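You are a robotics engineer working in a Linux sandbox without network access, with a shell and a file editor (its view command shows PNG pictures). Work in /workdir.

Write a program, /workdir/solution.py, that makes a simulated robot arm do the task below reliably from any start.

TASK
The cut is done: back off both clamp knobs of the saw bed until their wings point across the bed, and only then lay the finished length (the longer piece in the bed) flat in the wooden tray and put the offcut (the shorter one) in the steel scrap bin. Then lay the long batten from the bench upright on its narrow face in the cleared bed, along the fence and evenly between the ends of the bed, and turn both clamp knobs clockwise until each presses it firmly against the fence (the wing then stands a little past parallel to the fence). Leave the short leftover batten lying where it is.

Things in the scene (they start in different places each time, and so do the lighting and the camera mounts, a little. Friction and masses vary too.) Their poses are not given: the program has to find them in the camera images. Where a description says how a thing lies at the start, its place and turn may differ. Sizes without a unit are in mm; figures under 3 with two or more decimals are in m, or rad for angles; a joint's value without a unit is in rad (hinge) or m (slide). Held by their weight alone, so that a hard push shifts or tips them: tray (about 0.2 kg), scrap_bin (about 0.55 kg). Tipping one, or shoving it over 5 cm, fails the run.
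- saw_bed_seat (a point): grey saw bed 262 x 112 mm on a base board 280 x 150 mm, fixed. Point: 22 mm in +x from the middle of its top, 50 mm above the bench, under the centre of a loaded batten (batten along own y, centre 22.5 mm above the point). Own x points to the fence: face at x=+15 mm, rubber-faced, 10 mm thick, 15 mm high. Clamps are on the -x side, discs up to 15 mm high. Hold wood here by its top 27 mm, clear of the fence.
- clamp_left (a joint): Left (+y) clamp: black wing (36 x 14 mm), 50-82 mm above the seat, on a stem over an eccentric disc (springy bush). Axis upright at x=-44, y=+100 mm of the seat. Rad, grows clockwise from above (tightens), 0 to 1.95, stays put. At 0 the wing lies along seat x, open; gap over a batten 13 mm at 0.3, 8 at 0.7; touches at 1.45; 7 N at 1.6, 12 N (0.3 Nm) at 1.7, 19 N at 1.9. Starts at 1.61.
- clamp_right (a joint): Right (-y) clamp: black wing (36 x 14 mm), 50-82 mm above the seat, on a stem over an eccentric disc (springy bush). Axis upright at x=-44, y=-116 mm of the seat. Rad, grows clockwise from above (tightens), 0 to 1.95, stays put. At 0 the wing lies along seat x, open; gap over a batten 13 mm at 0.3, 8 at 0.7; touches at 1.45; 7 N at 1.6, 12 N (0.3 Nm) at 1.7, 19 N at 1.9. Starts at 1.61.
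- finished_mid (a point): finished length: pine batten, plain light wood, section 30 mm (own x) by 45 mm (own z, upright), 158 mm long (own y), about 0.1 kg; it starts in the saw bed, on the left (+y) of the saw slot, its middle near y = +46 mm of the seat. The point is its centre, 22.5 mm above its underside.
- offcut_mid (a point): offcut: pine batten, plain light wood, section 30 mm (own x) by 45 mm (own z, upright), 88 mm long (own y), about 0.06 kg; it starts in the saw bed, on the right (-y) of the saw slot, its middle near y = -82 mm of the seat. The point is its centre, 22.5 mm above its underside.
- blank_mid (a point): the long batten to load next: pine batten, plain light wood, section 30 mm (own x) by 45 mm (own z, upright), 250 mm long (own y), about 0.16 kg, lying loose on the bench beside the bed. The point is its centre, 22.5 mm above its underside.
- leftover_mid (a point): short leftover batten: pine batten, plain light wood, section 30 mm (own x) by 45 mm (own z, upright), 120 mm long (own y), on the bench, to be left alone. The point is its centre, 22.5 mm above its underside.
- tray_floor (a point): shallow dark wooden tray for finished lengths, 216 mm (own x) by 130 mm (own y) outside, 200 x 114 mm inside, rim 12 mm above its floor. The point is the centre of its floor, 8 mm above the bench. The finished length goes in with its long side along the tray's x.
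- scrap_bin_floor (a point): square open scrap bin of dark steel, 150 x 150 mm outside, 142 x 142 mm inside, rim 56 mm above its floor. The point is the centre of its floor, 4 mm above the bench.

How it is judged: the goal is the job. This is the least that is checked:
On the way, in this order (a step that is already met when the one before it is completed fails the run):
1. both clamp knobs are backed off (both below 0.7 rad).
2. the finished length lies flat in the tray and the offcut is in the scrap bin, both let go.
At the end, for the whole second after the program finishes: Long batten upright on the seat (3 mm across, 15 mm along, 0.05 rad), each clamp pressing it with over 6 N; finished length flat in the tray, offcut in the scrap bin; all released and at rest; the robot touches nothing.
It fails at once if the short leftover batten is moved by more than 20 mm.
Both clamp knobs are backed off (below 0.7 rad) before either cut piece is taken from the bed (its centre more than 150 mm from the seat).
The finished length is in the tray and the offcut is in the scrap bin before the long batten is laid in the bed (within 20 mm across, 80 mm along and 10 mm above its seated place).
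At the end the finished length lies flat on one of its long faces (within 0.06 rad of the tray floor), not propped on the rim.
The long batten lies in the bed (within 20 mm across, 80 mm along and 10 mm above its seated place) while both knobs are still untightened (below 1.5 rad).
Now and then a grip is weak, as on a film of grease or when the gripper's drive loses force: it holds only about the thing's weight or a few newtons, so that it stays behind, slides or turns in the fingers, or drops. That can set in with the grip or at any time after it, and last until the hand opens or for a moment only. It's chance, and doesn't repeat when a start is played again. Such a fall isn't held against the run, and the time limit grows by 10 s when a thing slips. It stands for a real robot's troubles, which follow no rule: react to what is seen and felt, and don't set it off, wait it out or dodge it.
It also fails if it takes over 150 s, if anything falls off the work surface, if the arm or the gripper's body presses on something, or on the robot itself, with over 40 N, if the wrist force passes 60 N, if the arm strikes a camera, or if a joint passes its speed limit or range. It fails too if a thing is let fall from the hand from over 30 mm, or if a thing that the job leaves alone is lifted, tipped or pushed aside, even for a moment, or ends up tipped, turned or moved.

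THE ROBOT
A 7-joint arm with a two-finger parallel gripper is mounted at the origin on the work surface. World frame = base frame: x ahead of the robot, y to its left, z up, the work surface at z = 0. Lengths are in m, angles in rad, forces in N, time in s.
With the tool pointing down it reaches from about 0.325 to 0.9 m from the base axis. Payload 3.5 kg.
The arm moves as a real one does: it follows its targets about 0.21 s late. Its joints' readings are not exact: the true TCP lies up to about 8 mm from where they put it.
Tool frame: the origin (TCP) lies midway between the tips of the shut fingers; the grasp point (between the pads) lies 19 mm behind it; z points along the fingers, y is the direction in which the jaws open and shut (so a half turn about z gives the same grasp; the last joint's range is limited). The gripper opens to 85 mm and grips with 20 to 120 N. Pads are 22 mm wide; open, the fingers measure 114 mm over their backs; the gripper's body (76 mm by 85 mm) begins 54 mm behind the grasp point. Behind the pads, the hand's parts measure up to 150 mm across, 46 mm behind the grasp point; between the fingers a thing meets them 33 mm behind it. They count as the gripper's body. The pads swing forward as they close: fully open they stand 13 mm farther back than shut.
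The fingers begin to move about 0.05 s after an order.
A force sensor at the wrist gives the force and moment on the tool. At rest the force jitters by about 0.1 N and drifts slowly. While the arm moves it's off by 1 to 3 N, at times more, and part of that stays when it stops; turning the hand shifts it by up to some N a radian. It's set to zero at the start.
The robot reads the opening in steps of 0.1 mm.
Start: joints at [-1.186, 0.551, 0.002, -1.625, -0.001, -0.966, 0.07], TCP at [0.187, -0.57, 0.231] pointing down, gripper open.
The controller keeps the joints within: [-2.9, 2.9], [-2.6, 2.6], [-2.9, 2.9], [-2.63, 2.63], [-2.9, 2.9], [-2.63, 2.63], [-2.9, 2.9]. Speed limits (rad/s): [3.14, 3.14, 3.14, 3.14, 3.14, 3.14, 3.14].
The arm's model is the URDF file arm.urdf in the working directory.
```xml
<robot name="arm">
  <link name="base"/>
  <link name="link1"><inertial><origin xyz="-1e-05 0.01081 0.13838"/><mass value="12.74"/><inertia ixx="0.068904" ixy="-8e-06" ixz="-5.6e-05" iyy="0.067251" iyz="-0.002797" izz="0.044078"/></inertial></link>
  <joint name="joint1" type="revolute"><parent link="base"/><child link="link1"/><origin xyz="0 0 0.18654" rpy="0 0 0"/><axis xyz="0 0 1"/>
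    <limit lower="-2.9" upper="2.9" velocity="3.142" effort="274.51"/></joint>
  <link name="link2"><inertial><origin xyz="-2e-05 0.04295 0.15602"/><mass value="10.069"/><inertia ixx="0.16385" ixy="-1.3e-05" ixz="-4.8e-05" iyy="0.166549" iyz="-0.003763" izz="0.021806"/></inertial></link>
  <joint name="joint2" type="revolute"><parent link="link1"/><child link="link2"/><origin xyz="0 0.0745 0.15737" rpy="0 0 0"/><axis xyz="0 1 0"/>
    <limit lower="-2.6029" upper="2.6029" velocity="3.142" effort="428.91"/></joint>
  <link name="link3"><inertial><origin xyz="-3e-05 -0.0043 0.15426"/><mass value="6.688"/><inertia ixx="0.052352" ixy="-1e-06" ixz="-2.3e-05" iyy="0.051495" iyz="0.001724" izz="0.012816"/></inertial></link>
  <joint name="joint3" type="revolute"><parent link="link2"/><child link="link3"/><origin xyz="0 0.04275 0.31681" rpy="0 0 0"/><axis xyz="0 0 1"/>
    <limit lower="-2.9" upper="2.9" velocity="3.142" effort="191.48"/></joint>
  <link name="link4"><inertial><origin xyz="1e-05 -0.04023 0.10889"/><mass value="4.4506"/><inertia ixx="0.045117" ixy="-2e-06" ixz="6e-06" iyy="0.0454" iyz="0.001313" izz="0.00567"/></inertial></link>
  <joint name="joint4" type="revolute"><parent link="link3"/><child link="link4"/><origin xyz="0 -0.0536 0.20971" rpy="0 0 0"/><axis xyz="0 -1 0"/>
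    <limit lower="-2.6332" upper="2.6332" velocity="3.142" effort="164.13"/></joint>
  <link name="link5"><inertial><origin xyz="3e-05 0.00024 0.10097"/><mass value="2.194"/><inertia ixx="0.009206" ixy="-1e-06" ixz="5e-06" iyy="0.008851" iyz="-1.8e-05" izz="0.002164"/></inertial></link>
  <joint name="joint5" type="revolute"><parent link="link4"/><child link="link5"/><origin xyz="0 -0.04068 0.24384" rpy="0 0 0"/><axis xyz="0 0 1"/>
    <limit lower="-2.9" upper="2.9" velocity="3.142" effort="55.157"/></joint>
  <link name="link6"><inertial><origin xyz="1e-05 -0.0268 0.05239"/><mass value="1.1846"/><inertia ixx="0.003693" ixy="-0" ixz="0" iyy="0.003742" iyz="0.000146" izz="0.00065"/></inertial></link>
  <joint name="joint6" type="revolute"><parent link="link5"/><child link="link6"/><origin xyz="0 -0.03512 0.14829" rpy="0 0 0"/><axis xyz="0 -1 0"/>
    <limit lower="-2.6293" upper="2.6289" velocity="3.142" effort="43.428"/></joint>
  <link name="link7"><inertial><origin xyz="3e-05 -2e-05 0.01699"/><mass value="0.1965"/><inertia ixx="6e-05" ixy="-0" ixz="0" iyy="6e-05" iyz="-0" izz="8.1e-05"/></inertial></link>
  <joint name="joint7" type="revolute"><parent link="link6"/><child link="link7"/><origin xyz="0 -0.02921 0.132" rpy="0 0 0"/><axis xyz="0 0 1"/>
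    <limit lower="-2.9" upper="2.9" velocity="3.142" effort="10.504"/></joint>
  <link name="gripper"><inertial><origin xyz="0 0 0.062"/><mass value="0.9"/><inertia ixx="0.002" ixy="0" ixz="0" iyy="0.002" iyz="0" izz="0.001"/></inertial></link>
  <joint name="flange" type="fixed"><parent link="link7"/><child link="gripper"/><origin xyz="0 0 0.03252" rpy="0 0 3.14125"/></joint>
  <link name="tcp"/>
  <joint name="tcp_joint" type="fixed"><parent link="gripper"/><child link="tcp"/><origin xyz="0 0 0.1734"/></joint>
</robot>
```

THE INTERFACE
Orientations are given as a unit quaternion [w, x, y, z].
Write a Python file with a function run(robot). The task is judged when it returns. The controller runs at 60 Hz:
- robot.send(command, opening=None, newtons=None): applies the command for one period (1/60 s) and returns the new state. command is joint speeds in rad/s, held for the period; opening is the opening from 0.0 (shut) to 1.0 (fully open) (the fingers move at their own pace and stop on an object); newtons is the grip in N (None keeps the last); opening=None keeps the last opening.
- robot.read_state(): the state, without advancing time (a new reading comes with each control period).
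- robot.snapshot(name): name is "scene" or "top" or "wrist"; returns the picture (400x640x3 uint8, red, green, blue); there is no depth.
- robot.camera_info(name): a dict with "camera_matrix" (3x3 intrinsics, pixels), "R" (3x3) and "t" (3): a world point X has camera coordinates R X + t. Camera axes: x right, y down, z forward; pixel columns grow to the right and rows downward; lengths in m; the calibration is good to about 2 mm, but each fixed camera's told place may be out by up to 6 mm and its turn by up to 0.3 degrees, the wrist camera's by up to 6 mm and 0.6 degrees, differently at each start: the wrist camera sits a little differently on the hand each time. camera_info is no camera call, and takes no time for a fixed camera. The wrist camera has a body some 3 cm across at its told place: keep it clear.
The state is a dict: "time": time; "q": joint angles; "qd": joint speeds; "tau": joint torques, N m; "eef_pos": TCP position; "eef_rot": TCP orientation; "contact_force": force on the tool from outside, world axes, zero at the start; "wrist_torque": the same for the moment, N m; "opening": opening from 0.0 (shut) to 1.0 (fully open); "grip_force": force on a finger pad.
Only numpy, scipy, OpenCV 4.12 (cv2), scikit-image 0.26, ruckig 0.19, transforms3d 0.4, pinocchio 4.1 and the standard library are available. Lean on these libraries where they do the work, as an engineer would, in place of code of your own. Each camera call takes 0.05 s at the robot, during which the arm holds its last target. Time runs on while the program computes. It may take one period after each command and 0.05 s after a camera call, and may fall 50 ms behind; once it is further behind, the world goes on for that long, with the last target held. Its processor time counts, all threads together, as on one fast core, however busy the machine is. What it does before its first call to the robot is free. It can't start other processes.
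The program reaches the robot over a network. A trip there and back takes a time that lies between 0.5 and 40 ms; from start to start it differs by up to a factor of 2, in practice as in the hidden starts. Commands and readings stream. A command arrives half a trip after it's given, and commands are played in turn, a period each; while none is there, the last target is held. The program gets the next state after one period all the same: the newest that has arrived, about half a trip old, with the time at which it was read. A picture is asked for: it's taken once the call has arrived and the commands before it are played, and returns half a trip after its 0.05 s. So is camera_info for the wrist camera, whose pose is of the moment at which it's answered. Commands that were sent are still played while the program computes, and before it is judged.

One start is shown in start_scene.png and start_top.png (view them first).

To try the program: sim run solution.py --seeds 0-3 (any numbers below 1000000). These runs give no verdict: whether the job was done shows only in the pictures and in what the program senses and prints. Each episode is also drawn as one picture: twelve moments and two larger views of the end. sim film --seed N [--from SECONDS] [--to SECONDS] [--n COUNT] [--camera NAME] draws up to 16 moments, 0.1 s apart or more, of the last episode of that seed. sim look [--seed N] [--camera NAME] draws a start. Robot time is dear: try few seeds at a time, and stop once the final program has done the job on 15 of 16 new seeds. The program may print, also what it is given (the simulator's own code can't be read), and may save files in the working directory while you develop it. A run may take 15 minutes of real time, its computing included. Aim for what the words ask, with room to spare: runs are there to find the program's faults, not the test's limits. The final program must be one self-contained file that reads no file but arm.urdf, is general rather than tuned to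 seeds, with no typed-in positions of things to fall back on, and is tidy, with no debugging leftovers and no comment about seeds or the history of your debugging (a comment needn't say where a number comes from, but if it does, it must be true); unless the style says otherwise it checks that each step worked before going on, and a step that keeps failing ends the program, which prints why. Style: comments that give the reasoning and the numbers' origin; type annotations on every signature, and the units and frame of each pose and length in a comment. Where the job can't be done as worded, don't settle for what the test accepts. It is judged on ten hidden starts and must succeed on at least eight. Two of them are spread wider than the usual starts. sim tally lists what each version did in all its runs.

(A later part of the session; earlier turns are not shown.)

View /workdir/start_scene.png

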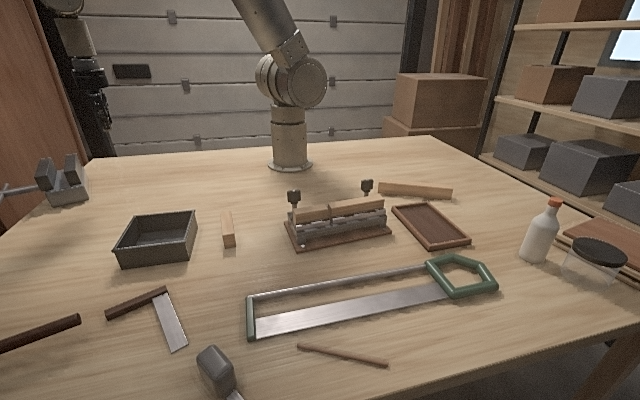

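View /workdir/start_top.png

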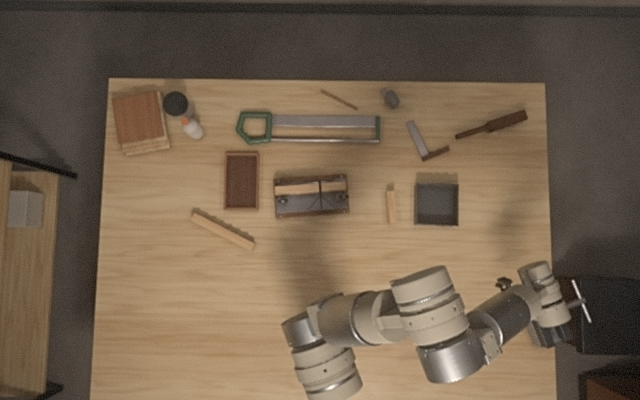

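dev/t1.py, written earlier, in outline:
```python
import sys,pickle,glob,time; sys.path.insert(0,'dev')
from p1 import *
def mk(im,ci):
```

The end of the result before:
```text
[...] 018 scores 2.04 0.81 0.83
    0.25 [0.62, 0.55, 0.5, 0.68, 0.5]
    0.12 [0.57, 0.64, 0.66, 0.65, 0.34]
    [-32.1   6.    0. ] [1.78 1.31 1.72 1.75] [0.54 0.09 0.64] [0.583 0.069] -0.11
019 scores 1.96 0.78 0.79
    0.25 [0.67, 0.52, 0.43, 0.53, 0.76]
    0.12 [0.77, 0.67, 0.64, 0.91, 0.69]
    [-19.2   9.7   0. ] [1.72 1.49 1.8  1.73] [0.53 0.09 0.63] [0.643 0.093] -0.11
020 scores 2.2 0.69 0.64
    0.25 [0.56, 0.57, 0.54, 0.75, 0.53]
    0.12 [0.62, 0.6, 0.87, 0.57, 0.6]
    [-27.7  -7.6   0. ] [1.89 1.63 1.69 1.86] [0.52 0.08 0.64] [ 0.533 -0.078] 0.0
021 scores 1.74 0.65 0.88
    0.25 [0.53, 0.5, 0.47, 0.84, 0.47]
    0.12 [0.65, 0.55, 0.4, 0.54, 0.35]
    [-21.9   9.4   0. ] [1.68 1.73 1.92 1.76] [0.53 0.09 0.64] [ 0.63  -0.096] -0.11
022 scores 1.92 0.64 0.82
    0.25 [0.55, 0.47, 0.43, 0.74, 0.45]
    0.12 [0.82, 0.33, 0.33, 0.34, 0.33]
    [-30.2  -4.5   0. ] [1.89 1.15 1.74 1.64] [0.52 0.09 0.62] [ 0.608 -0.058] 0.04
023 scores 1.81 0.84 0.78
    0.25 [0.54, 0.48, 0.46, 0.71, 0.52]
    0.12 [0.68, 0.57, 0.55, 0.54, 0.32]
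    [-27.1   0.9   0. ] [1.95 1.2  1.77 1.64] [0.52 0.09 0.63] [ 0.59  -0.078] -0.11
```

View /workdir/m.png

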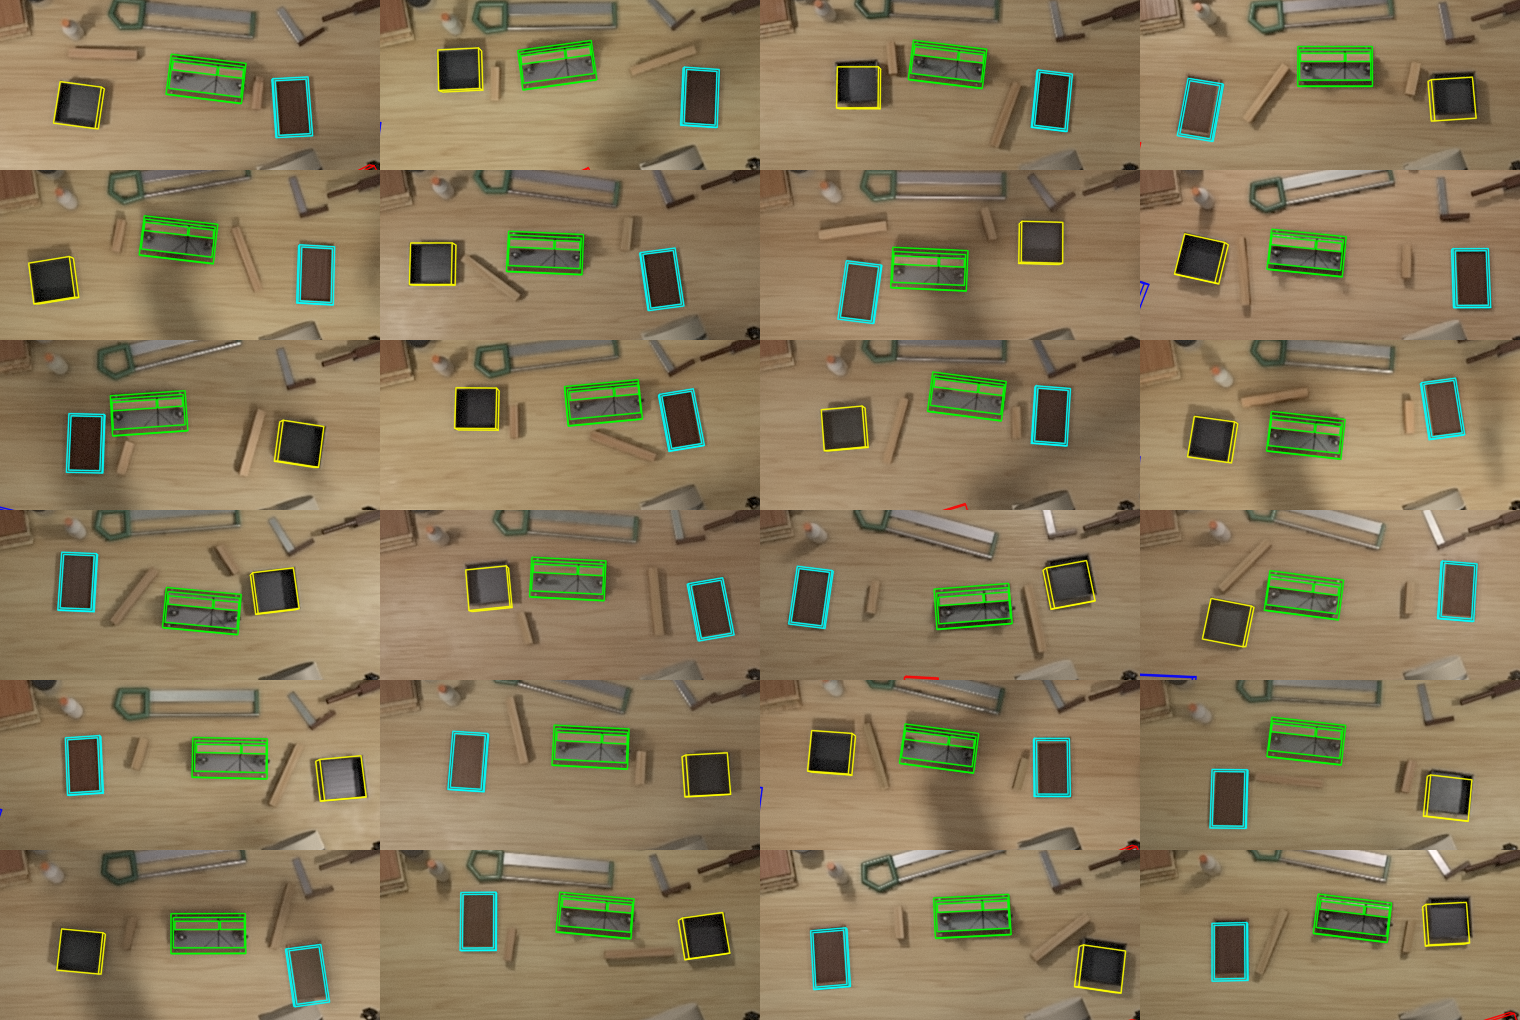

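```bash
cd /workdir; cat > dev/t2.py <<'E'
import sys; sys.path.insert(0,'dev')
from t1 import *
A=[]
for f in sorted(glob.glob('data/fixed*'))[:8]:
    d=pickle.load(open(f,'rb')); V=[mk(*d['top']),mk(*d['scene'])]
    b=BenchMap(V[0]); seat,tray,bn=find_fixtures(b)
    seat,s0=fit(LOADED_BED_EDGES,seat,V[:1],on_plane(.015,.1))
    tray,st=fit(TRAY_EDGES,tray,V[:1],on_plane(.015,.1)); bn,sb=fit(BIN_EDGES,bn,V[:1],on_plane(.015,.12))
    for e,p in((TRAY_EDGES,tray),(BIN_EDGES,bn)): print(((fit(e,p,V[1:],on_plane(.025,.02))[0]-p)[:2,3]*1000).round(1))
    im=cv2.resize(V[1].rgb[...,::-1],None,fx=2,fy=2,interpolation=cv2.INTER_CUBIC)
    for e,p,c in((LOADED_BED_EDGES,seat,(0,255,0)),(TRAY_EDGES,tray,(255,255,0)),(BIN_EDGES,bn,(0,255,255))): draw(im,V[1],e,p,c,2)
    A.append(im[290:570,150:1050])
cv2.imwrite('m.png',np.vstack([np.hstack(A[k*2:k*2+2]) for k in range(4)]))
E
python3 dev/t2.py
```

View /workdir/m.png

```text
scores 2.3 0.76 0.66
[-15.3   4.8]
[-17.8   7.3]
scores 2.39 0.73 0.74
[ 12.7 -11.1]
[  8.3 -20.1]
scores 2.11 0.81 0.68
[-3.4  6. ]
[-13.4   3.6]
scores 1.99 0.73 0.83
[4.8 3.6]
[1.7 7.7]
scores 2.08 0.73 0.87
[ 0.6 -4.4]
[-15.6  10.2]
scores 2.33 0.79 0.81
[0.8 4.5]
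[-5.6  0.1]
scores 1.93 0.69 0.81
[7.4 4.1]
[1.6 4.8]
scores 1.89 0.73 0.79
[-7.   3.1]
[-4.7 11.7]
```

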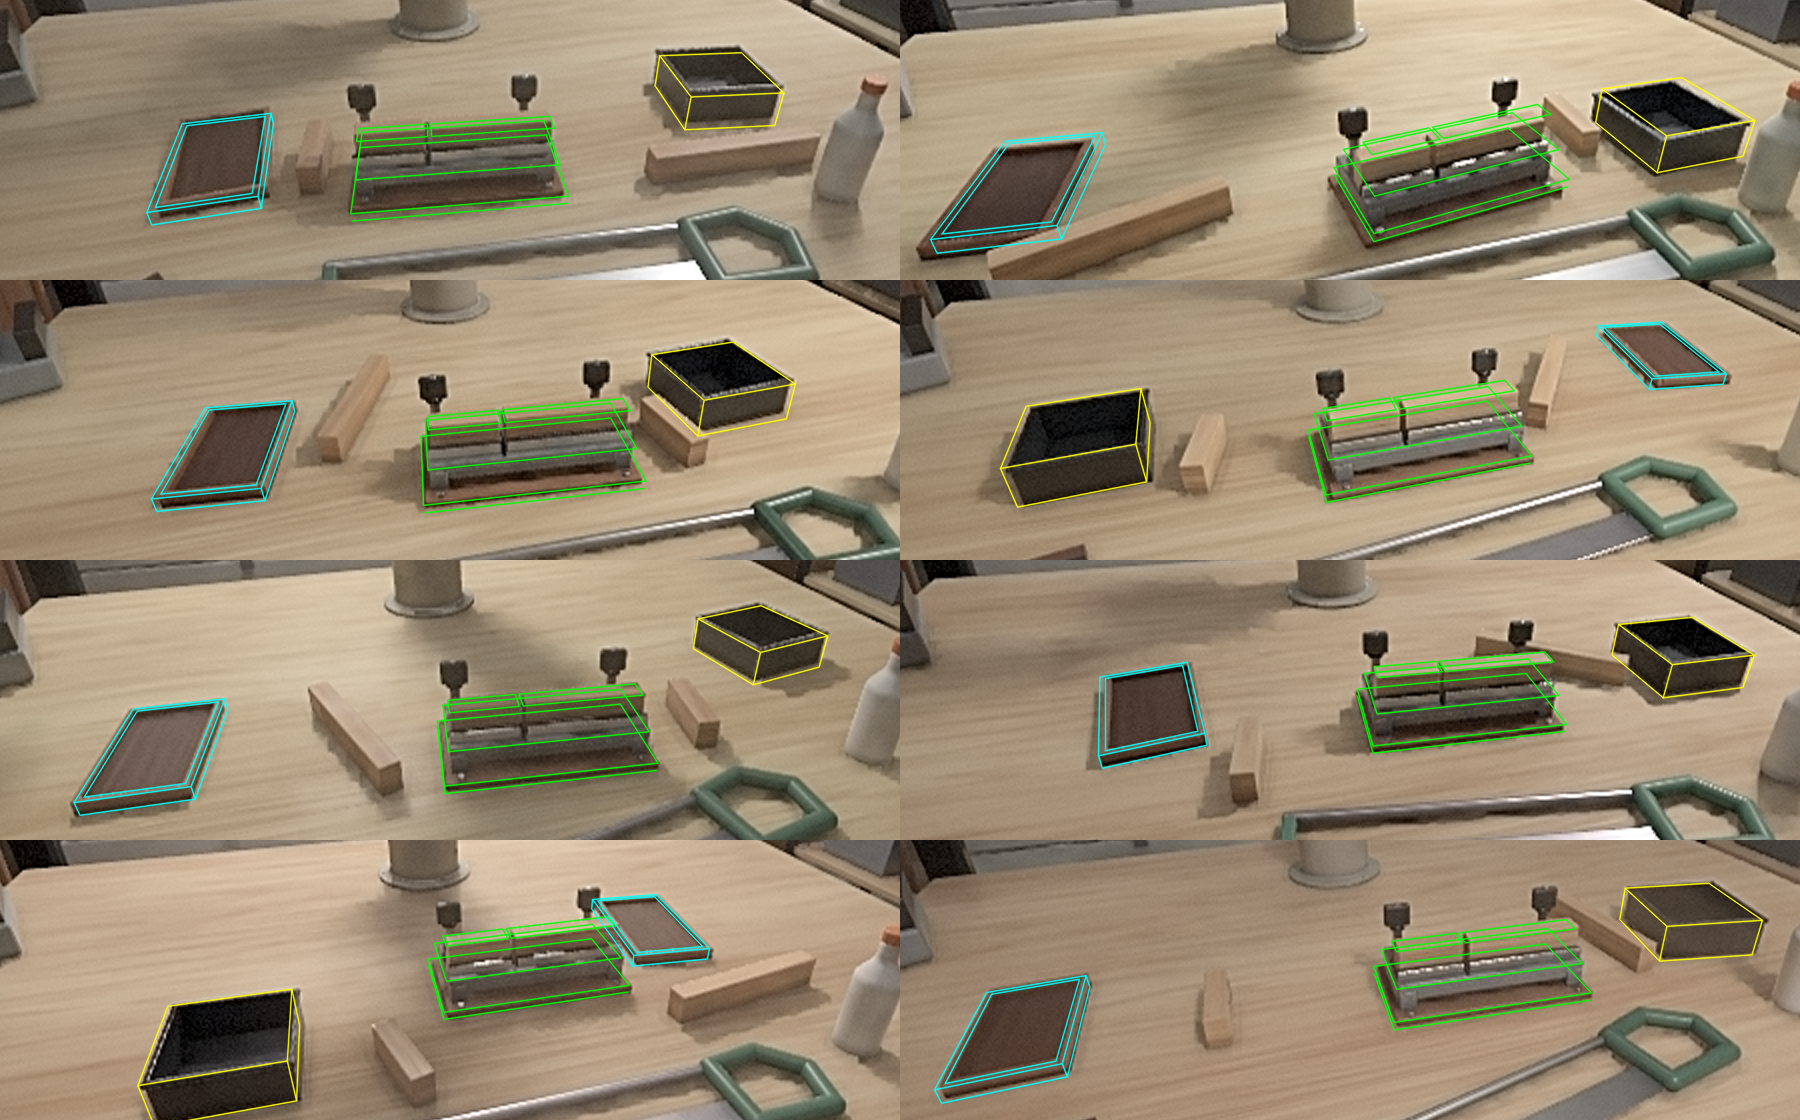

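```bash
cd /workdir; cat > dev/p2.py <<'E'


# ---------------------------------------------------------------------------------------------
# The arm. A hand place is [x, y, z, heading, lean x, lean y]: the TCP (world, m), the heading of
# the tool's x axis, where the camera sits, and a lean as a world rotation vector (rad).
# ---------------------------------------------------------------------------------------------
PERIOD = 1 / 60  # s
STROKE = 0.085  # m, full opening


def hand_at(point: Array | Sequence[float], heading: float,
            lean: Sequence[float] = (0.0, 0.0)) -> Array:
    """The hand place with the TCP at a point (world, m); heading and lean in rad."""
    return np.r_[point, heading, lean]


def hand_pose(place: Array) -> Array:
    """The TCP's pose (world, m) at a hand place."""
    pose = pose_at(*place[:4]) @ np.diag([1.0, -1, -1, 1])
    pose[:3, :3] = pin.exp3(np.array([place[4], place[5], 0.0])) @ pose[:3, :3]
    return pose


def camera_pose(info: dict[str, Any]) -> Array:
    """A camera's pose (world, m) from its camera_info."""
    return np.linalg.inv(np.r_[np.c_[info["R"], info["t"]], [[0, 0, 0, 1]]])


class Arm:
    """Straight-line motion of the hand, the gripper, and the wrist camera."""

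    def __init__(self, robot: Any) -> None:
        self.model = pin.buildModelFromUrdf("arm.urdf")
        self.data = self.model.createData()
        self.tcp_frame = self.model.getFrameId("tcp")
        self.robot = robot
        self.state: State = robot.read_state()
        self.joint_error = np.zeros(7)  # rad, true angle less reading; set by the calibration
        info = robot.camera_info("wrist")
        self.intrinsics = np.array(info["camera_matrix"])
        self.mount = np.linalg.inv(self.tcp()) @ camera_pose(info)  # camera in the tool frame, m
        # The open fingers fill the picture's lower corners (pixels, read off sample pictures).
        self.beside_fingers = np.ones((400, 640), np.float32)
        self.beside_fingers[255:, :245] = self.beside_fingers[255:, 420:] = 0
        self.beside_fingers[385:] = 0
        self.planner = ruckig.Ruckig(6, PERIOD)
        self.plan, self.step = ruckig.InputParameter(6), ruckig.OutputParameter(6)
        self.plan.synchronization = ruckig.Synchronization.Phase  # keeps moves straight
        self.adopt_readings()

    def kinematics(self, joints: Array) -> Array:
        """TCP pose (world, m) at true joint angles (rad)."""
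        pin.framesForwardKinematics(self.model, self.data, joints)
        return self.data.oMf[self.tcp_frame].homogeneous.copy()

    def tcp(self) -> Array:
        """The measured TCP pose (world, m)."""
        return self.kinematics(self.state["q"] + self.joint_error)

    def adopt_readings(self) -> None:
        """At rest, take the readings as the commanded joints: speeds are all that is sent, so
        the controller's own target is otherwise unknown."""
        self.joints = np.array(self.state["q"], float)
        pose = self.tcp()
        lean = np.cross([0, 0, -1], pose[:3, 2])
        heading = yaw_of(pin.exp3(-lean) @ pose[:3, :3])
        nominal = self.joints[0] - self.joints[6]  # what the heading is with the tool upright
        self.place = hand_at(pose[:3, 3], nominal + wrap(heading - nominal), lean[:2])
        self.rest()

    def rest(self) -> None:
        """Restart the planner from standstill at the commanded place."""
        self.plan.current_position = self.place.tolist()
        self.plan.current_velocity = self.plan.current_acceleration = [0.0] * 6

    def command(self, place: Array) -> None:
        """Command a hand place for one period."""
        goal, joints = hand_pose(place), self.joints + self.joint_error
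        moving = [0, 1, 3, 4, 5, 6]  # the third joint stays still, which keeps the elbow up
        for _ in range(2):
            pose = self.kinematics(joints)
            error = np.r_[goal[:3, 3] - pose[:3, 3], pin.log3(goal[:3, :3] @ pose[:3, :3].T)]
            jacobian = pin.computeFrameJacobian(self.model, self.data, joints, self.tcp_frame,
                                                pin.LOCAL_WORLD_ALIGNED)
            joints[moving] += np.linalg.solve(jacobian[:, moving], error)
        speeds = (joints - self.joint_error - self.joints) / PERIOD
        if np.any(np.abs(joints) > self.model.upperPositionLimit - 0.02):
            raise Failure("the next move would take a joint out of its range")
        speeds /= max(1.0, np.abs(speeds).max() / 2.6)  # rad/s, short of the limit of 3.14
        self.joints += speeds * PERIOD
        self.place = place.copy()
        self.state = self.robot.send(speeds)

    def advance(self, goal: Array, speed: float, spin: float) -> bool:
        """One period of a move to a hand place at up to speed (m/s) and spin (rad/s). Returns
        whether the command has arrived."""
        self.plan.target_position = goal.tolist()
        self.plan.max_velocity = [speed] * 3 + [spin, 0.7, 0.7]
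        self.plan.max_acceleration = [1.2] * 3 + [4.5, 2.0, 2.0]
        self.plan.max_jerk = [8.0] * 3 + [30.0, 15.0, 15.0]
        result = self.planner.update(self.plan, self.step)
        self.step.pass_to_input(self.plan)
        self.command(np.array(self.step.new_position))
        return result == ruckig.Result.Finished

    def move(self, goal: Array, speed: float = 0.45, spin: float = 1.6,
             until: Callable[[], bool] | None = None) -> bool:
        """Move to a hand place; speed in m/s, spin in rad/s. Returns False, without braking,
        as soon as until() holds."""
        while not self.advance(goal, speed, spin):
            if until is not None and until():
                return False
        return True

    def wait(self, seconds: float) -> None:
        """Hold the commanded place."""
        for _ in range(round(seconds / PERIOD)):
            self.command(self.place)

    def settle(self) -> None:
        """Wait until the arm, which runs 0.21 s behind, has come to rest."""
        self.wait(0.25)
        for _ in range(20):
            before = np.array(self.state["q"])
            self.wait(0.05)
            if np.abs(self.state["q"] - before).max() < 4e-4:  # rad, about 0.2 mm at the hand
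                return

    def heading_for(self, point: Array, direction: float, sweep: float = 0.0) -> float:
        """The heading (rad) along a direction, either way round, that is nearest the present one
        and keeps the last joint in range at a point (world, m), also after turning by sweep."""
        bearing = np.arctan2(point[1], point[0])
        options = [bearing + wrap(direction - bearing, np.pi) + k * np.pi for k in (-1, 0, 1)]
        return min(options, key=lambda h: abs(h - self.place[3]) + 10 * (
            max(abs(h - bearing), abs(h + sweep - bearing)) > 2.5))

    def aim(self, point: Array, distance: float, heading: float,
            lean: Sequence[float] = (0.0, 0.0)) -> Array:
        """The hand place that shows a point (world, m) from a distance (m), a little above the
        picture's middle, clear of the fingers."""
        camera = hand_pose(hand_at((0, 0, 0), heading, lean)) @ self.mount
        return hand_at(point - transform(camera, (0, -0.08 * distance, distance)), heading, lean)

    def look(self) -> tuple[View, Array]:
        """A wrist picture taken at rest, and the joint readings (rad) that go with it."""
        self.settle()
        rgb = self.robot.snapshot("wrist")
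        self.wait(PERIOD)
        view = View(rgb, self.intrinsics, self.tcp() @ self.mount, self.beside_fingers)
        return view, np.array(self.state["q"])
E
cat > dev/collect.py <<'E'
import pickle,time
exec(open('dev/p1.py').read()+open('dev/p2.py').read())
def run(robot):
    arm=Arm(robot); ci=robot.camera_info('top'); top=View(robot.snapshot('top'),ci['camera_matrix'],camera_pose(ci))
    b=BenchMap(top); seat,tray,bn=find_fixtures(b)
    seat,_=fit(LOADED_BED_EDGES,seat,[top],on_plane(.015,.1))
    S=[]
    def shot(p):
        arm.move(p); v,q=arm.look(); S.append((v.rgb,q,v.pose)); print(round(arm.state['time'],2),q.round(2),(q-arm.joints).round(4))
    for i,y in enumerate((-.42,-.14,.14,.42)):
        shot(arm.aim(np.array([.53,y,0]),.56,-np.pi/2))
        if i==0: arm.adopt_readings()
    c=transform(seat,(-.04,-.008,.05)); y0=yaw_of(seat)
    for h,lean in ((-1.3,(.35,0)),(-.2,(0,.15)),(.4,(0,-.4)),(1.4,(-.35,0))):
        shot(arm.aim(c,.33,y0+h,lean))
    for k in KNOBS.values():
        shot(hand_at(transform(seat,(*k,WING_TOP+.04)),y0+np.pi/2))
    f='data/col_%d.pkl'%time.time_ns(); pickle.dump(dict(top=(top.rgb,ci),S=S,K=arm.intrinsics,mount=arm.mount,seat=seat),open(f,'wb')); print(f)
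E
sed -i '1d' dev/collect.py; sed -i '1i import pickle,time' dev/collect.py
cat > dev/ren.py <<'E'
import re,os,sys
t=open(sys.argv[1]).read()
for s,f in re.findall(r'seed (\d+): .*?(data/\w+_\d{15,}.pkl)',t,re.S): os.rename(f,f'data/{sys.argv[2]}{int(s):03d}.pkl')
E
sim run dev/collect.py --seeds 19-20 > c.log; cat c.log; python3 dev/ren.py c.log cal
python3 -c "
import pickle,cv2,numpy as np
d=pickle.load(open('data/cal019.pkl','rb')); A=[s[0][...,::-1] for s in d['S']]+[d['top'][0][...,::-1]]*2
cv2.imwrite('m.png',np.vstack([np.hstack(A[k*3:k*3+3]) for k in range(4)]))"
```

View /workdir/m.png

```text
seed 19: ran (19.32 s, 0.57 s of it while the program computed)
  peaks (forces smoothed over 0.04 s; joint_speed as a share of its limit): {'wrist_N': 1.6, 'joint_speed': 0.49}
  printed:
    scores 1.96 0.78 0.78
    2.59 [-0.66  0.61  0.   -1.02 -0.   -1.5   0.91] [-0.0004 -0.009  -0.0014  0.0049 -0.001  -0.     -0.0001]
    4.28 [-0.26  0.33  0.   -1.48 -0.   -1.33  1.32] [-0.0008  0.0007 -0.001   0.001  -0.0004 -0.0002 -0.0001]
    5.96 [ 0.27  0.29  0.   -1.54 -0.   -1.31  1.84] [-0.0008 -0.      0.0001  0.0003  0.0005  0.0001 -0.0002]
    7.63 [ 0.69  0.51  0.   -1.2  -0.   -1.43  2.26] [-0.0005 -0.0006  0.     -0.0001 -0.0001 -0.     -0.0001]
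    9.53 [-0.08  0.53  0.   -1.53  0.38 -1.14  1.16] [ 0.0019 -0.0004 -0.0004  0.0004 -0.0004  0.0001  0.0003]
    11.25 [ 0.19  0.64  0.   -1.32  0.03 -1.33  0.49] [-0.0003 -0.0004  0.0003  0.      0.0002  0.0002  0.0003]
    13.16 [ 0.3   0.24  0.   -2.17 -0.32 -0.37  0.29] [ 0.0003  0.0003 -0.0011  0.0013  0.0002 -0.0005 -0.0001]
    14.92 [ 0.46  0.63  0.   -1.47 -0.33 -1.23 -0.68] [ 0.0003  0.0001  0.0003  0.     -0.0003  0.0004  0.0003]
    16.48 [ 0.38  0.68  0.   -1.56 -0.   -0.9  -1.08] [ 0.0009 -0.0001 -0.0001  0.0008 -0.0004 -0.0003  0.0002]
    18.02 [ 0.04  0.6   0.   -1.72 -0.   -0.82 -1.42] [ 0.0019  0.0003 -0.0003  0.0007 -0.0001 -0.0001  0.0002]
    data/col_1799214209827201440.pkl
seed 20: ran (19.87 s, 0.57 s of it while the program computed)
  peaks (forces smoothed over 0.04 s; joint_speed as a share of its limit): {'wrist_N': 1.6, 'joint_speed': 0.48}
  printed:
    scores 2.2 0.7 0.64
    2.61 [-0.66  0.61  0.   -1.02 -0.   -1.5   0.91] [-0.0004 -0.009  -0.0014  0.0049 -0.001  -0.     -0.    ]
    4.31 [-0.26  0.33  0.   -1.48 -0.   -1.33  1.32] [-0.0007  0.0007 -0.001   0.0009 -0.0003 -0.0001 -0.0001]
    5.99 [ 0.27  0.29  0.   -1.54 -0.   -1.31  1.84] [-0.0008 -0.      0.0001  0.0003  0.0005  0.0001 -0.0002]
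    7.67 [ 0.69  0.51  0.   -1.2  -0.   -1.43  2.26] [-0.0006 -0.0006  0.     -0.0001 -0.0001 -0.     -0.0001]
    9.99 [-0.43  0.45  0.   -1.68  0.34 -1.18  0.71] [ 0.0016 -0.0004 -0.0004  0.0004 -0.0003  0.0001  0.0002]
    11.72 [-0.09  0.46  0.   -1.65 -0.01 -1.18  0.12] [-0.0003  0.0001  0.0006  0.0005  0.0003  0.0001  0.0003]
    13.64 [-0.18  0.07  0.   -2.3   0.19 -0.38 -0.75] [ 0.0007  0.0002 -0.0006  0.0009 -0.0004 -0.0004  0.0002]
    15.41 [ 0.24  0.38  0.   -1.92 -0.42 -0.97 -0.9 ] [ 0.0001 -0.0006  0.0001  0.0001  0.0001  0.0004  0.0002]
    17.02 [ 0.13  0.47  0.   -1.98 -0.   -0.69 -1.44] [ 0.0008 -0.0001 -0.0002  0.0007 -0.0004 -0.0003  0.0002]
    18.56 [-0.3   0.52  0.   -1.88 -0.   -0.74 -1.87] [ 0.002  -0.0002 -0.0005  0.0001  0.0001  0.0001  0.0003]
    data/col_1799214210149992411.pkl
seed 19 drawn, picture: /workdir/pics/film_28_19.png
seed 20 drawn, picture: /workdir/pics/film_28_20.png
2 run
```

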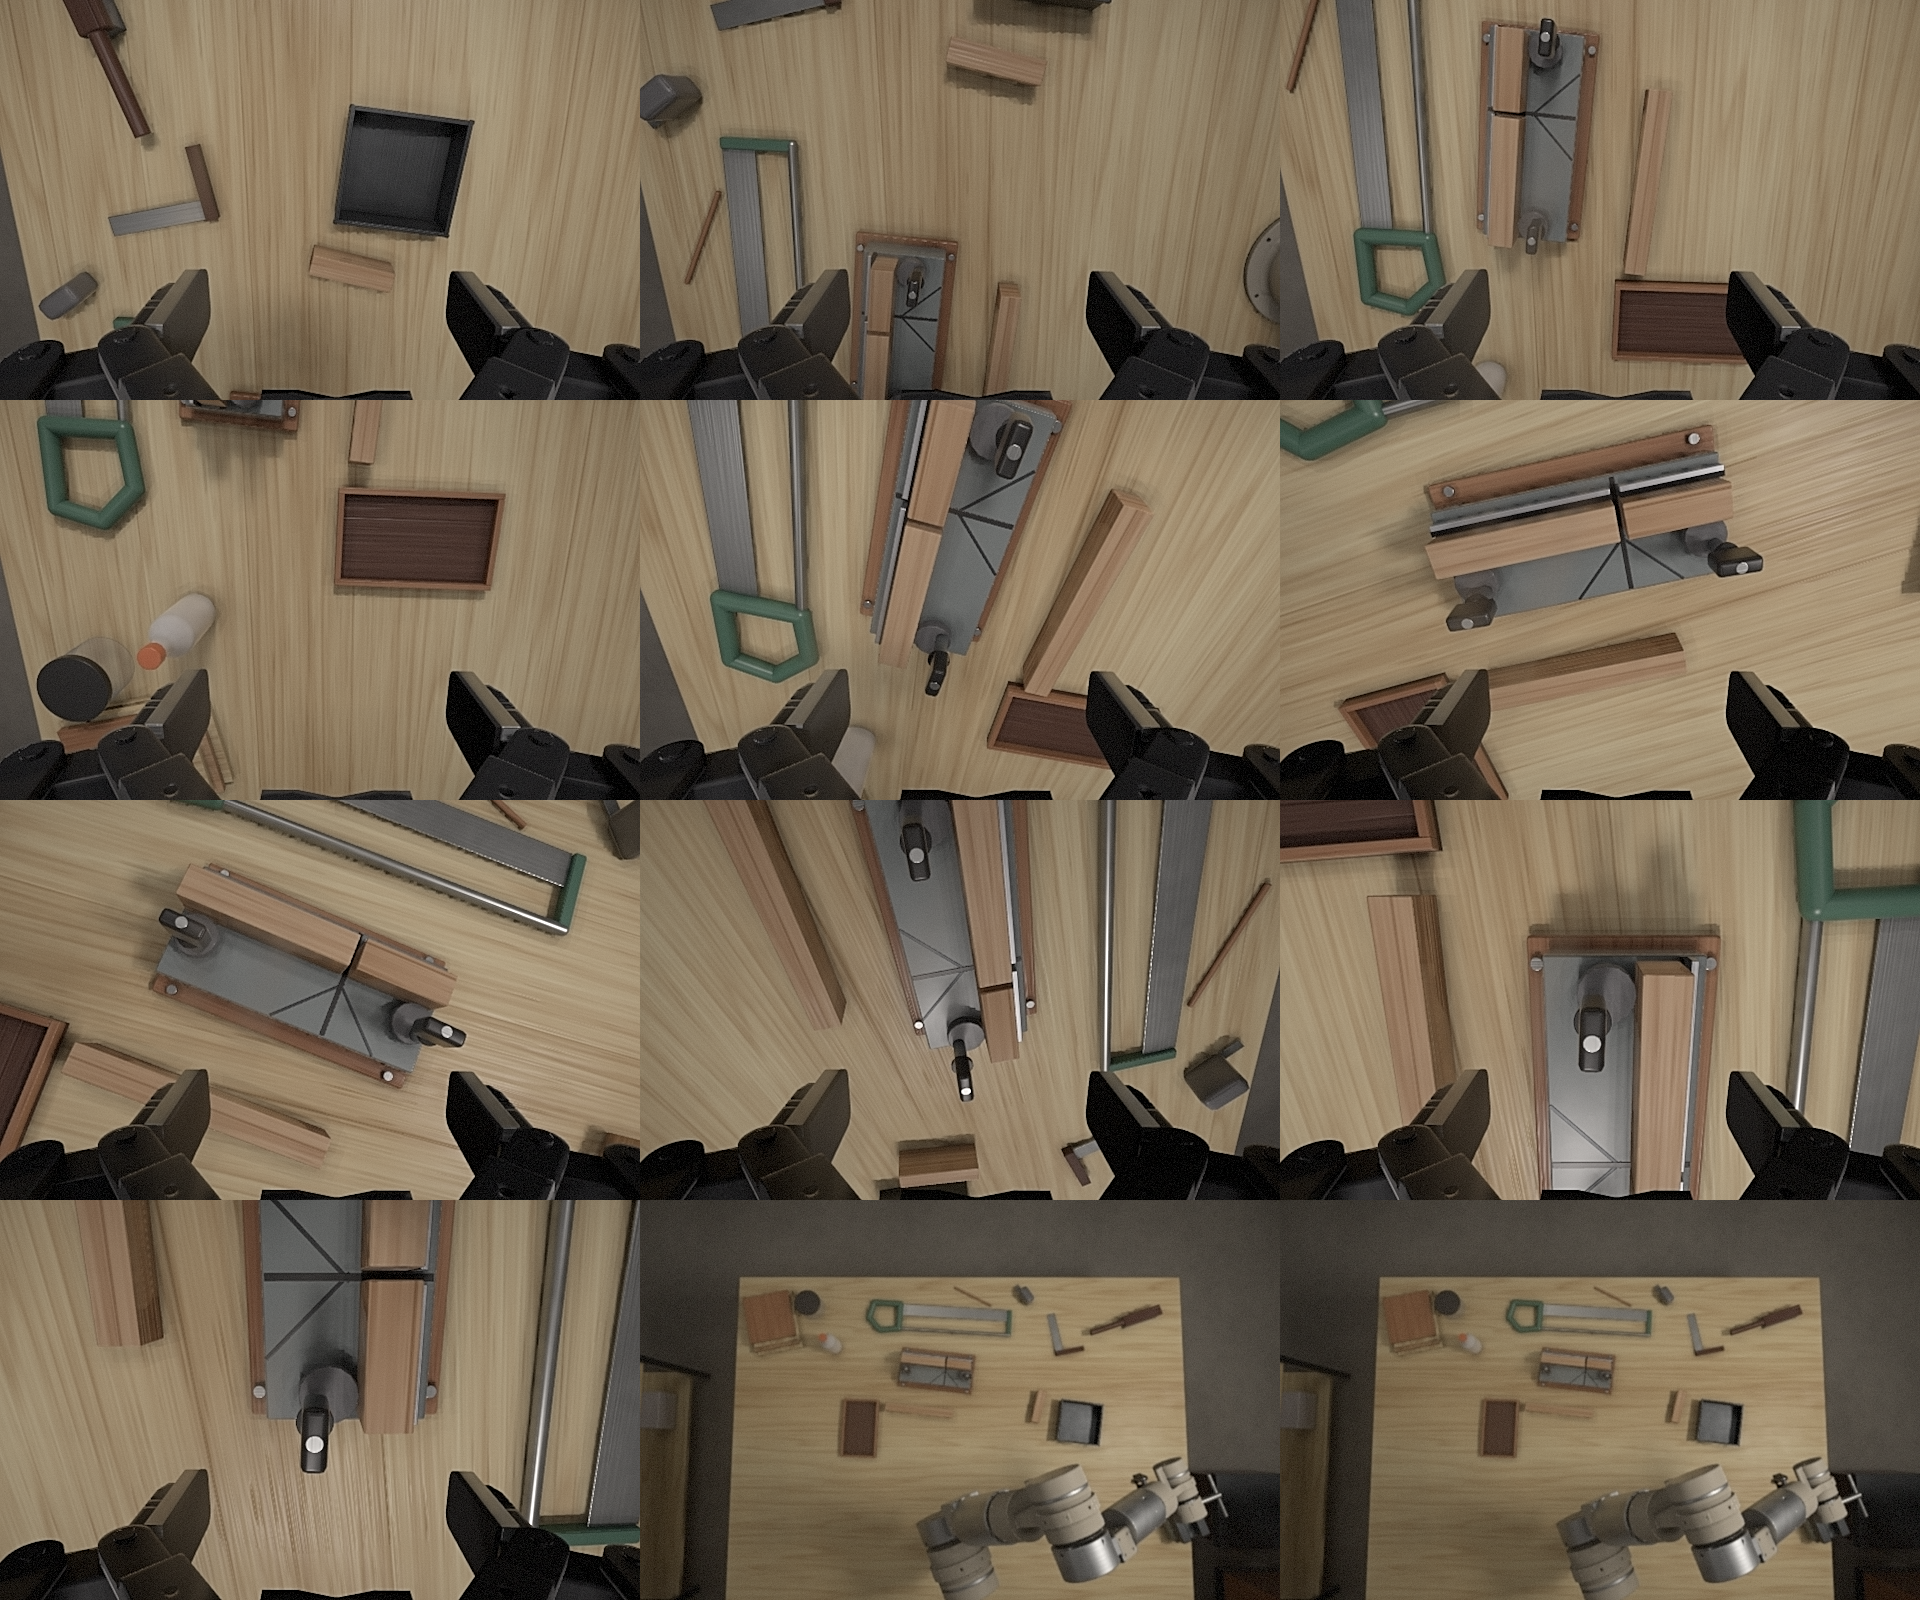

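```bash
cd /workdir; cat > dev/p3.py <<'E'


# ---------------------------------------------------------------------------------------------
# The knobs' screw heads: bright discs on black, on the knobs' axes, so they serve both to aim at
# the knobs and to calibrate the wrist camera.
# ---------------------------------------------------------------------------------------------
SCREW_RADIUS = 0.0045  # m, measured in wrist pictures
SCREW_Z = 0.0828  # m above the seat
SCREW_CELL = 0.0005  # m, grid on which the heads are sought


def screw_pose(seat: Array, knob: str) -> Array:
    """Pose (world, m) of a knob's screw head, with the seat's axes."""
    return seat @ pose_at(*KNOBS[knob], SCREW_Z)


def screw_contrast(view: View, head: Array, reach: float) -> Array:
    """For each shift within reach (m) of a head's expected pose (world), how much brighter (log)
    a disc there is than the ring around it, taken on the ring's least favourable half."""
    n = round(0.007 / SCREW_CELL)
    side = 2 * (reach + n * SCREW_CELL)
    patch = view.rectify(np.ascontiguousarray(view.colour[..., 0]), head, (side, side), SCREW_CELL)
    y, x = np.mgrid[-n:n + 1, -n:n + 1] * SCREW_CELL
    radius = np.hypot(x, y)
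    disc, ring = radius < SCREW_RADIUS - 0.0005, np.abs(radius - SCREW_RADIUS - 0.0013) < 0.0008
    means = [cv2.filter2D(patch, -1, np.float32(mask / mask.sum()))[n:-n, n:-n]
             for mask in (disc, ring & (x > 0), ring & (x < 0), ring & (y > 0), ring & (y < 0))]
    return means[0] - np.max(means[1:], axis=0)


def best_shift(contrast: Array) -> tuple[Array, float]:
    """The shift (a pose, m) at the peak of a contrast map, and the peak's height."""
    row, column = np.unravel_index(contrast.argmax(), contrast.shape)
    shift = (np.array([column, row]) - len(contrast) // 2) * SCREW_CELL
    return pose_at(*shift), float(contrast[row, column])


def find_screw(view: View, head: Array, reach: float) -> Array | None:
    """The centre (world, m) of a screw head within reach (m) of its expected pose, if it shows."""
    column, row = np.round(view.project(head[:3, 3])).astype(int)
    if not (12 < row < 388 and 12 < column < 628 and view.usable[row, column]):
        return None
    shift, contrast = best_shift(screw_contrast(view, head, reach))
    if contrast < 0.2:
        return None
    # To a fraction of a pixel: a circle through the steepest darkening along 32 rays.
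    head = head @ shift
    angles = np.arange(32) * np.pi / 16
    rays = np.c_[np.cos(angles), np.sin(angles), np.zeros(32)]
    radii = SCREW_RADIUS + np.linspace(-0.002, 0.002, 41)
    pixels = np.float32(view.project(transform(head, rays[:, None] * radii[:, None])))
    grey = np.float32(cv2.cvtColor(view.rgb, cv2.COLOR_RGB2GRAY))
    profiles = cv2.remap(grey, pixels, None, cv2.INTER_CUBIC)
    rim = radii[np.gradient(cv2.blur(profiles, (5, 1)), axis=1).argmin(axis=1)]
    circle = least_squares(lambda c: (rays[:, :2] @ c[:2] + c[2] - rim) / 0.0002,
                           [0, 0, SCREW_RADIUS], loss="cauchy", x_scale=0.001).x
    global LASTR; LASTR = circle[2]
    return transform(head, (*circle[:2], 0))


def calibrate(arm: Arm, shots: Sequence[tuple[View, Array]], seat: Array) -> Array:
    """Adjust the camera's mount, the joints' errors and the seat's pose (world, m; returned) until
    the screw heads fall where the shots show them. The shots' camera poses are updated."""
    told_mount, rough_seat = arm.mount, seat
    # Expected spreads, about half of the description's limits: mount (m, rad), joints (rad; 3 mrad
    # each add up to some mm at the hand), seat as seen from the top camera (m, rad).
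    spreads = np.r_[[0.0035] * 3, [0.006] * 3, [0.003] * 7, 0.02, 0.02, 0.05]

    def apply(unknowns: Array) -> Array:
        """Put a trial solution, in spreads, into the arm and the shots; returns its seat pose."""
        values = unknowns * spreads
        arm.mount, arm.joint_error = told_mount @ nudges(values[None, :6])[0], values[6:13]
        for view, joints in shots:
            view.pose = arm.kinematics(joints + arm.joint_error) @ arm.mount
        return rough_seat @ pose_at(*values[13:15], 0, values[15])

    def misfit(unknowns: Array) -> Array:
        """Pixel errors in units of 0.3 pixel, damped when large, then the unknowns themselves."""
        trial = apply(unknowns)
        errors = np.ravel([view.project(screw_pose(trial, knob)[:3, 3]) - pixel
                           for view, knob, pixel in sightings]) / 0.3
        return np.r_[errors / (1 + (errors / 3) ** 2) ** 0.3, unknowns]

    solution = np.zeros(len(spreads))
    for reach in (0.030, 0.004):  # m: first all the told errors together, then what is left
        sightings = []
        for view, _ in shots:
            # Both heads are off by about the same shift, which tells them from the board's bolts.
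            heads = {knob: screw_pose(seat, knob) for knob in KNOBS}
            both = sum(cv2.dilate(screw_contrast(view, head, reach), np.ones((13, 13)))
                       for head in heads.values())
            shift = best_shift(cv2.blur(both, (9, 9)))[0] if reach > 0.01 else np.eye(4)
            for knob, head in heads.items():
                centre = find_screw(view, head @ shift, min(reach, 0.007))
                if centre is not None:
                    sightings.append((view, knob, view.project(centre)))
        if len(sightings) < 7:
            raise Failure("the knobs' screw heads do not show well enough to calibrate on")
        solution = least_squares(misfit, solution).x
        seat = apply(solution)
    errors = [np.linalg.norm(view.project(screw_pose(seat, knob)[:3, 3]) - pixel)
              for view, knob, pixel in sightings]
    print(np.round(errors, 2), (solution * spreads * 1000).round(1))
    if np.median(errors) > 1.5:
        raise Failure("the wrist pictures of the knobs do not agree with each other")
    return seat
E
cat > dev/t3.py <<'E'
import sys,pickle,glob,time; sys.path.insert(0,'dev')
exec(open('dev/p1.py').read()+open('dev/p2.py').read()+open('dev/p3.py').read())
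np.set_printoptions(precision=4,suppress=True,linewidth=200)
from t1 import draw
class Fake:
    def __init__(s,d): s.d=d
    def read_state(s): return dict(q=s.d['S'][0][1])
    def camera_info(s,n):
        T=np.linalg.inv(s.d['S'][0][2]); return dict(camera_matrix=s.d['K'],R=T[:3,:3],t=T[:3,3])
def load(f):
    d=pickle.load(open(f,'rb')); arm=Arm(Fake(d))
    return d,arm,[(View(a,d['K'],T,arm.beside_fingers),q) for a,q,T in d['S']]
if __name__=='__main__':
  for f in sorted(glob.glob('data/cal*')):
   for Z in (.080,.0828,.085):
    SCREW_Z=Z
    d,arm,S=load(f); t=time.process_time(); seat=calibrate(arm,S[:8],d['seat']); print(Z,time.process_time()-t)
    for v,q in S[8:]:
        v.pose=arm.kinematics(q+arm.joint_error)@arm.mount
        for k in KNOBS:
            c=find_screw(v,screw_pose(seat,k),.006)
            if c is not None: print('   hover',k,(c-screw_pose(seat,k)[:3,3])*1000,LASTR, (arm.kinematics(q+arm.joint_error)-arm.kinematics(q))[:3,3]*1000)
E
python3 dev/t3.py
```

```text
[0.1  0.28 0.03 0.28 0.14 0.24 0.27 0.25 0.01 0.08 0.21] [ 2.4 -1.1 -0.6 -3.5  1.  -3.6  0.   2.4 -3.3  2.3 -0.4  1.5 -0.8 -4.2 -4.   3.1]
0.08 0.24212816599999998
   hover left [ 0.0171 -0.1434  0.    ] 0.0044569459255039455 [ 1.7292 -1.5509 -0.4842]
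   hover right [ 0.1078 -0.4078  0.    ] 0.004428437405540563 [ 1.1527 -1.943  -0.4362]
[0.1  0.2  0.01 0.28 0.08 0.14 0.24 0.14 0.08 0.12 0.18] [ 2.5 -1.1 -0.8 -3.9  0.6 -3.3  0.  -1.6 -3.7  2.8 -0.7  0.  -0.7 -3.7 -4.3  2.2]
0.0828 0.24125272600000014
   hover left [ 0.0631 -0.088   0.    ] 0.004465232933607832 [ 2.2386 -1.7178  2.279 ]
   hover right [ 0.3172 -0.4552  0.    ] 0.004424514432605147 [ 1.5892 -2.2509  2.0926]
[0.22 0.28 0.05 0.29 0.11 0.14 0.23 0.14 0.18 0.25 0.22] [ 2.5 -0.9 -1.  -3.8  0.4 -3.   0.  -4.6 -4.3  3.2 -1.1 -1.2 -0.6 -3.3 -4.7  1.4]
0.085 0.2391578139999999
   hover left [ 0.1453 -0.0662  0.    ] 0.004470141255948237 [ 2.6666 -2.0089  4.4367]
   hover right [ 0.4548 -0.5221  0.    ] 0.0044338947227523995 [ 1.9059 -2.646   4.0673]
[0.37 0.28 0.15 0.06 0.44 0.24 0.1  0.27 0.15 0.13 0.13 0.11] [-1.2  0.9  2.2  7.1  3.5  4.2 -0.2  0.9 -1.3 -0.1 -0.7  3.1  0.7  1.  12.9 12.3]
0.08 0.2559976370000001
   hover left [-0.1923  0.0707  0.    ] 0.004517056535462385 [ 0.7931 -0.8124 -0.3576]
   hover right [-0.1849  0.163   0.    ] 0.004468712533453929 [ 0.3745 -1.1198 -0.3832]
[0.22 0.1  0.1  0.11 0.27 0.29 0.05 0.18 0.04 0.18 0.12 0.03] [-1.2  1.2  2.   7.8  3.1  4.2 -0.2 -4.3 -2.2  0.1 -0.5  1.9  0.7  1.4 12.5 11.5]
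0.0828 0.2644644930000002
   hover left [-0.0319 -0.0421  0.    ] 0.004530727284078647 [ 1.3104 -1.1586  2.3198]
   hover right [ 0.0219 -0.28    0.    ] 0.004479914271743039 [ 0.6973 -1.6704  2.4977]
[0.3  0.17 0.17 0.19 0.14 0.38 0.13 0.15 0.15 0.22 0.22 0.05] [-1.   1.3  1.8  7.8  2.3  4.1 -0.2 -8.3 -2.3  0.4 -0.5  0.7  0.8  1.7 12.4 11.1]
0.085 0.2835494790000004
   hover left [ 0.1548 -0.0391  0.    ] 0.0045452450238506045 [ 1.7064 -1.1748  4.3206]
   hover right [ 0.2069 -0.5375  0.    ] 0.004494486934899954 [ 1.047  -1.8512  4.649 ]
```

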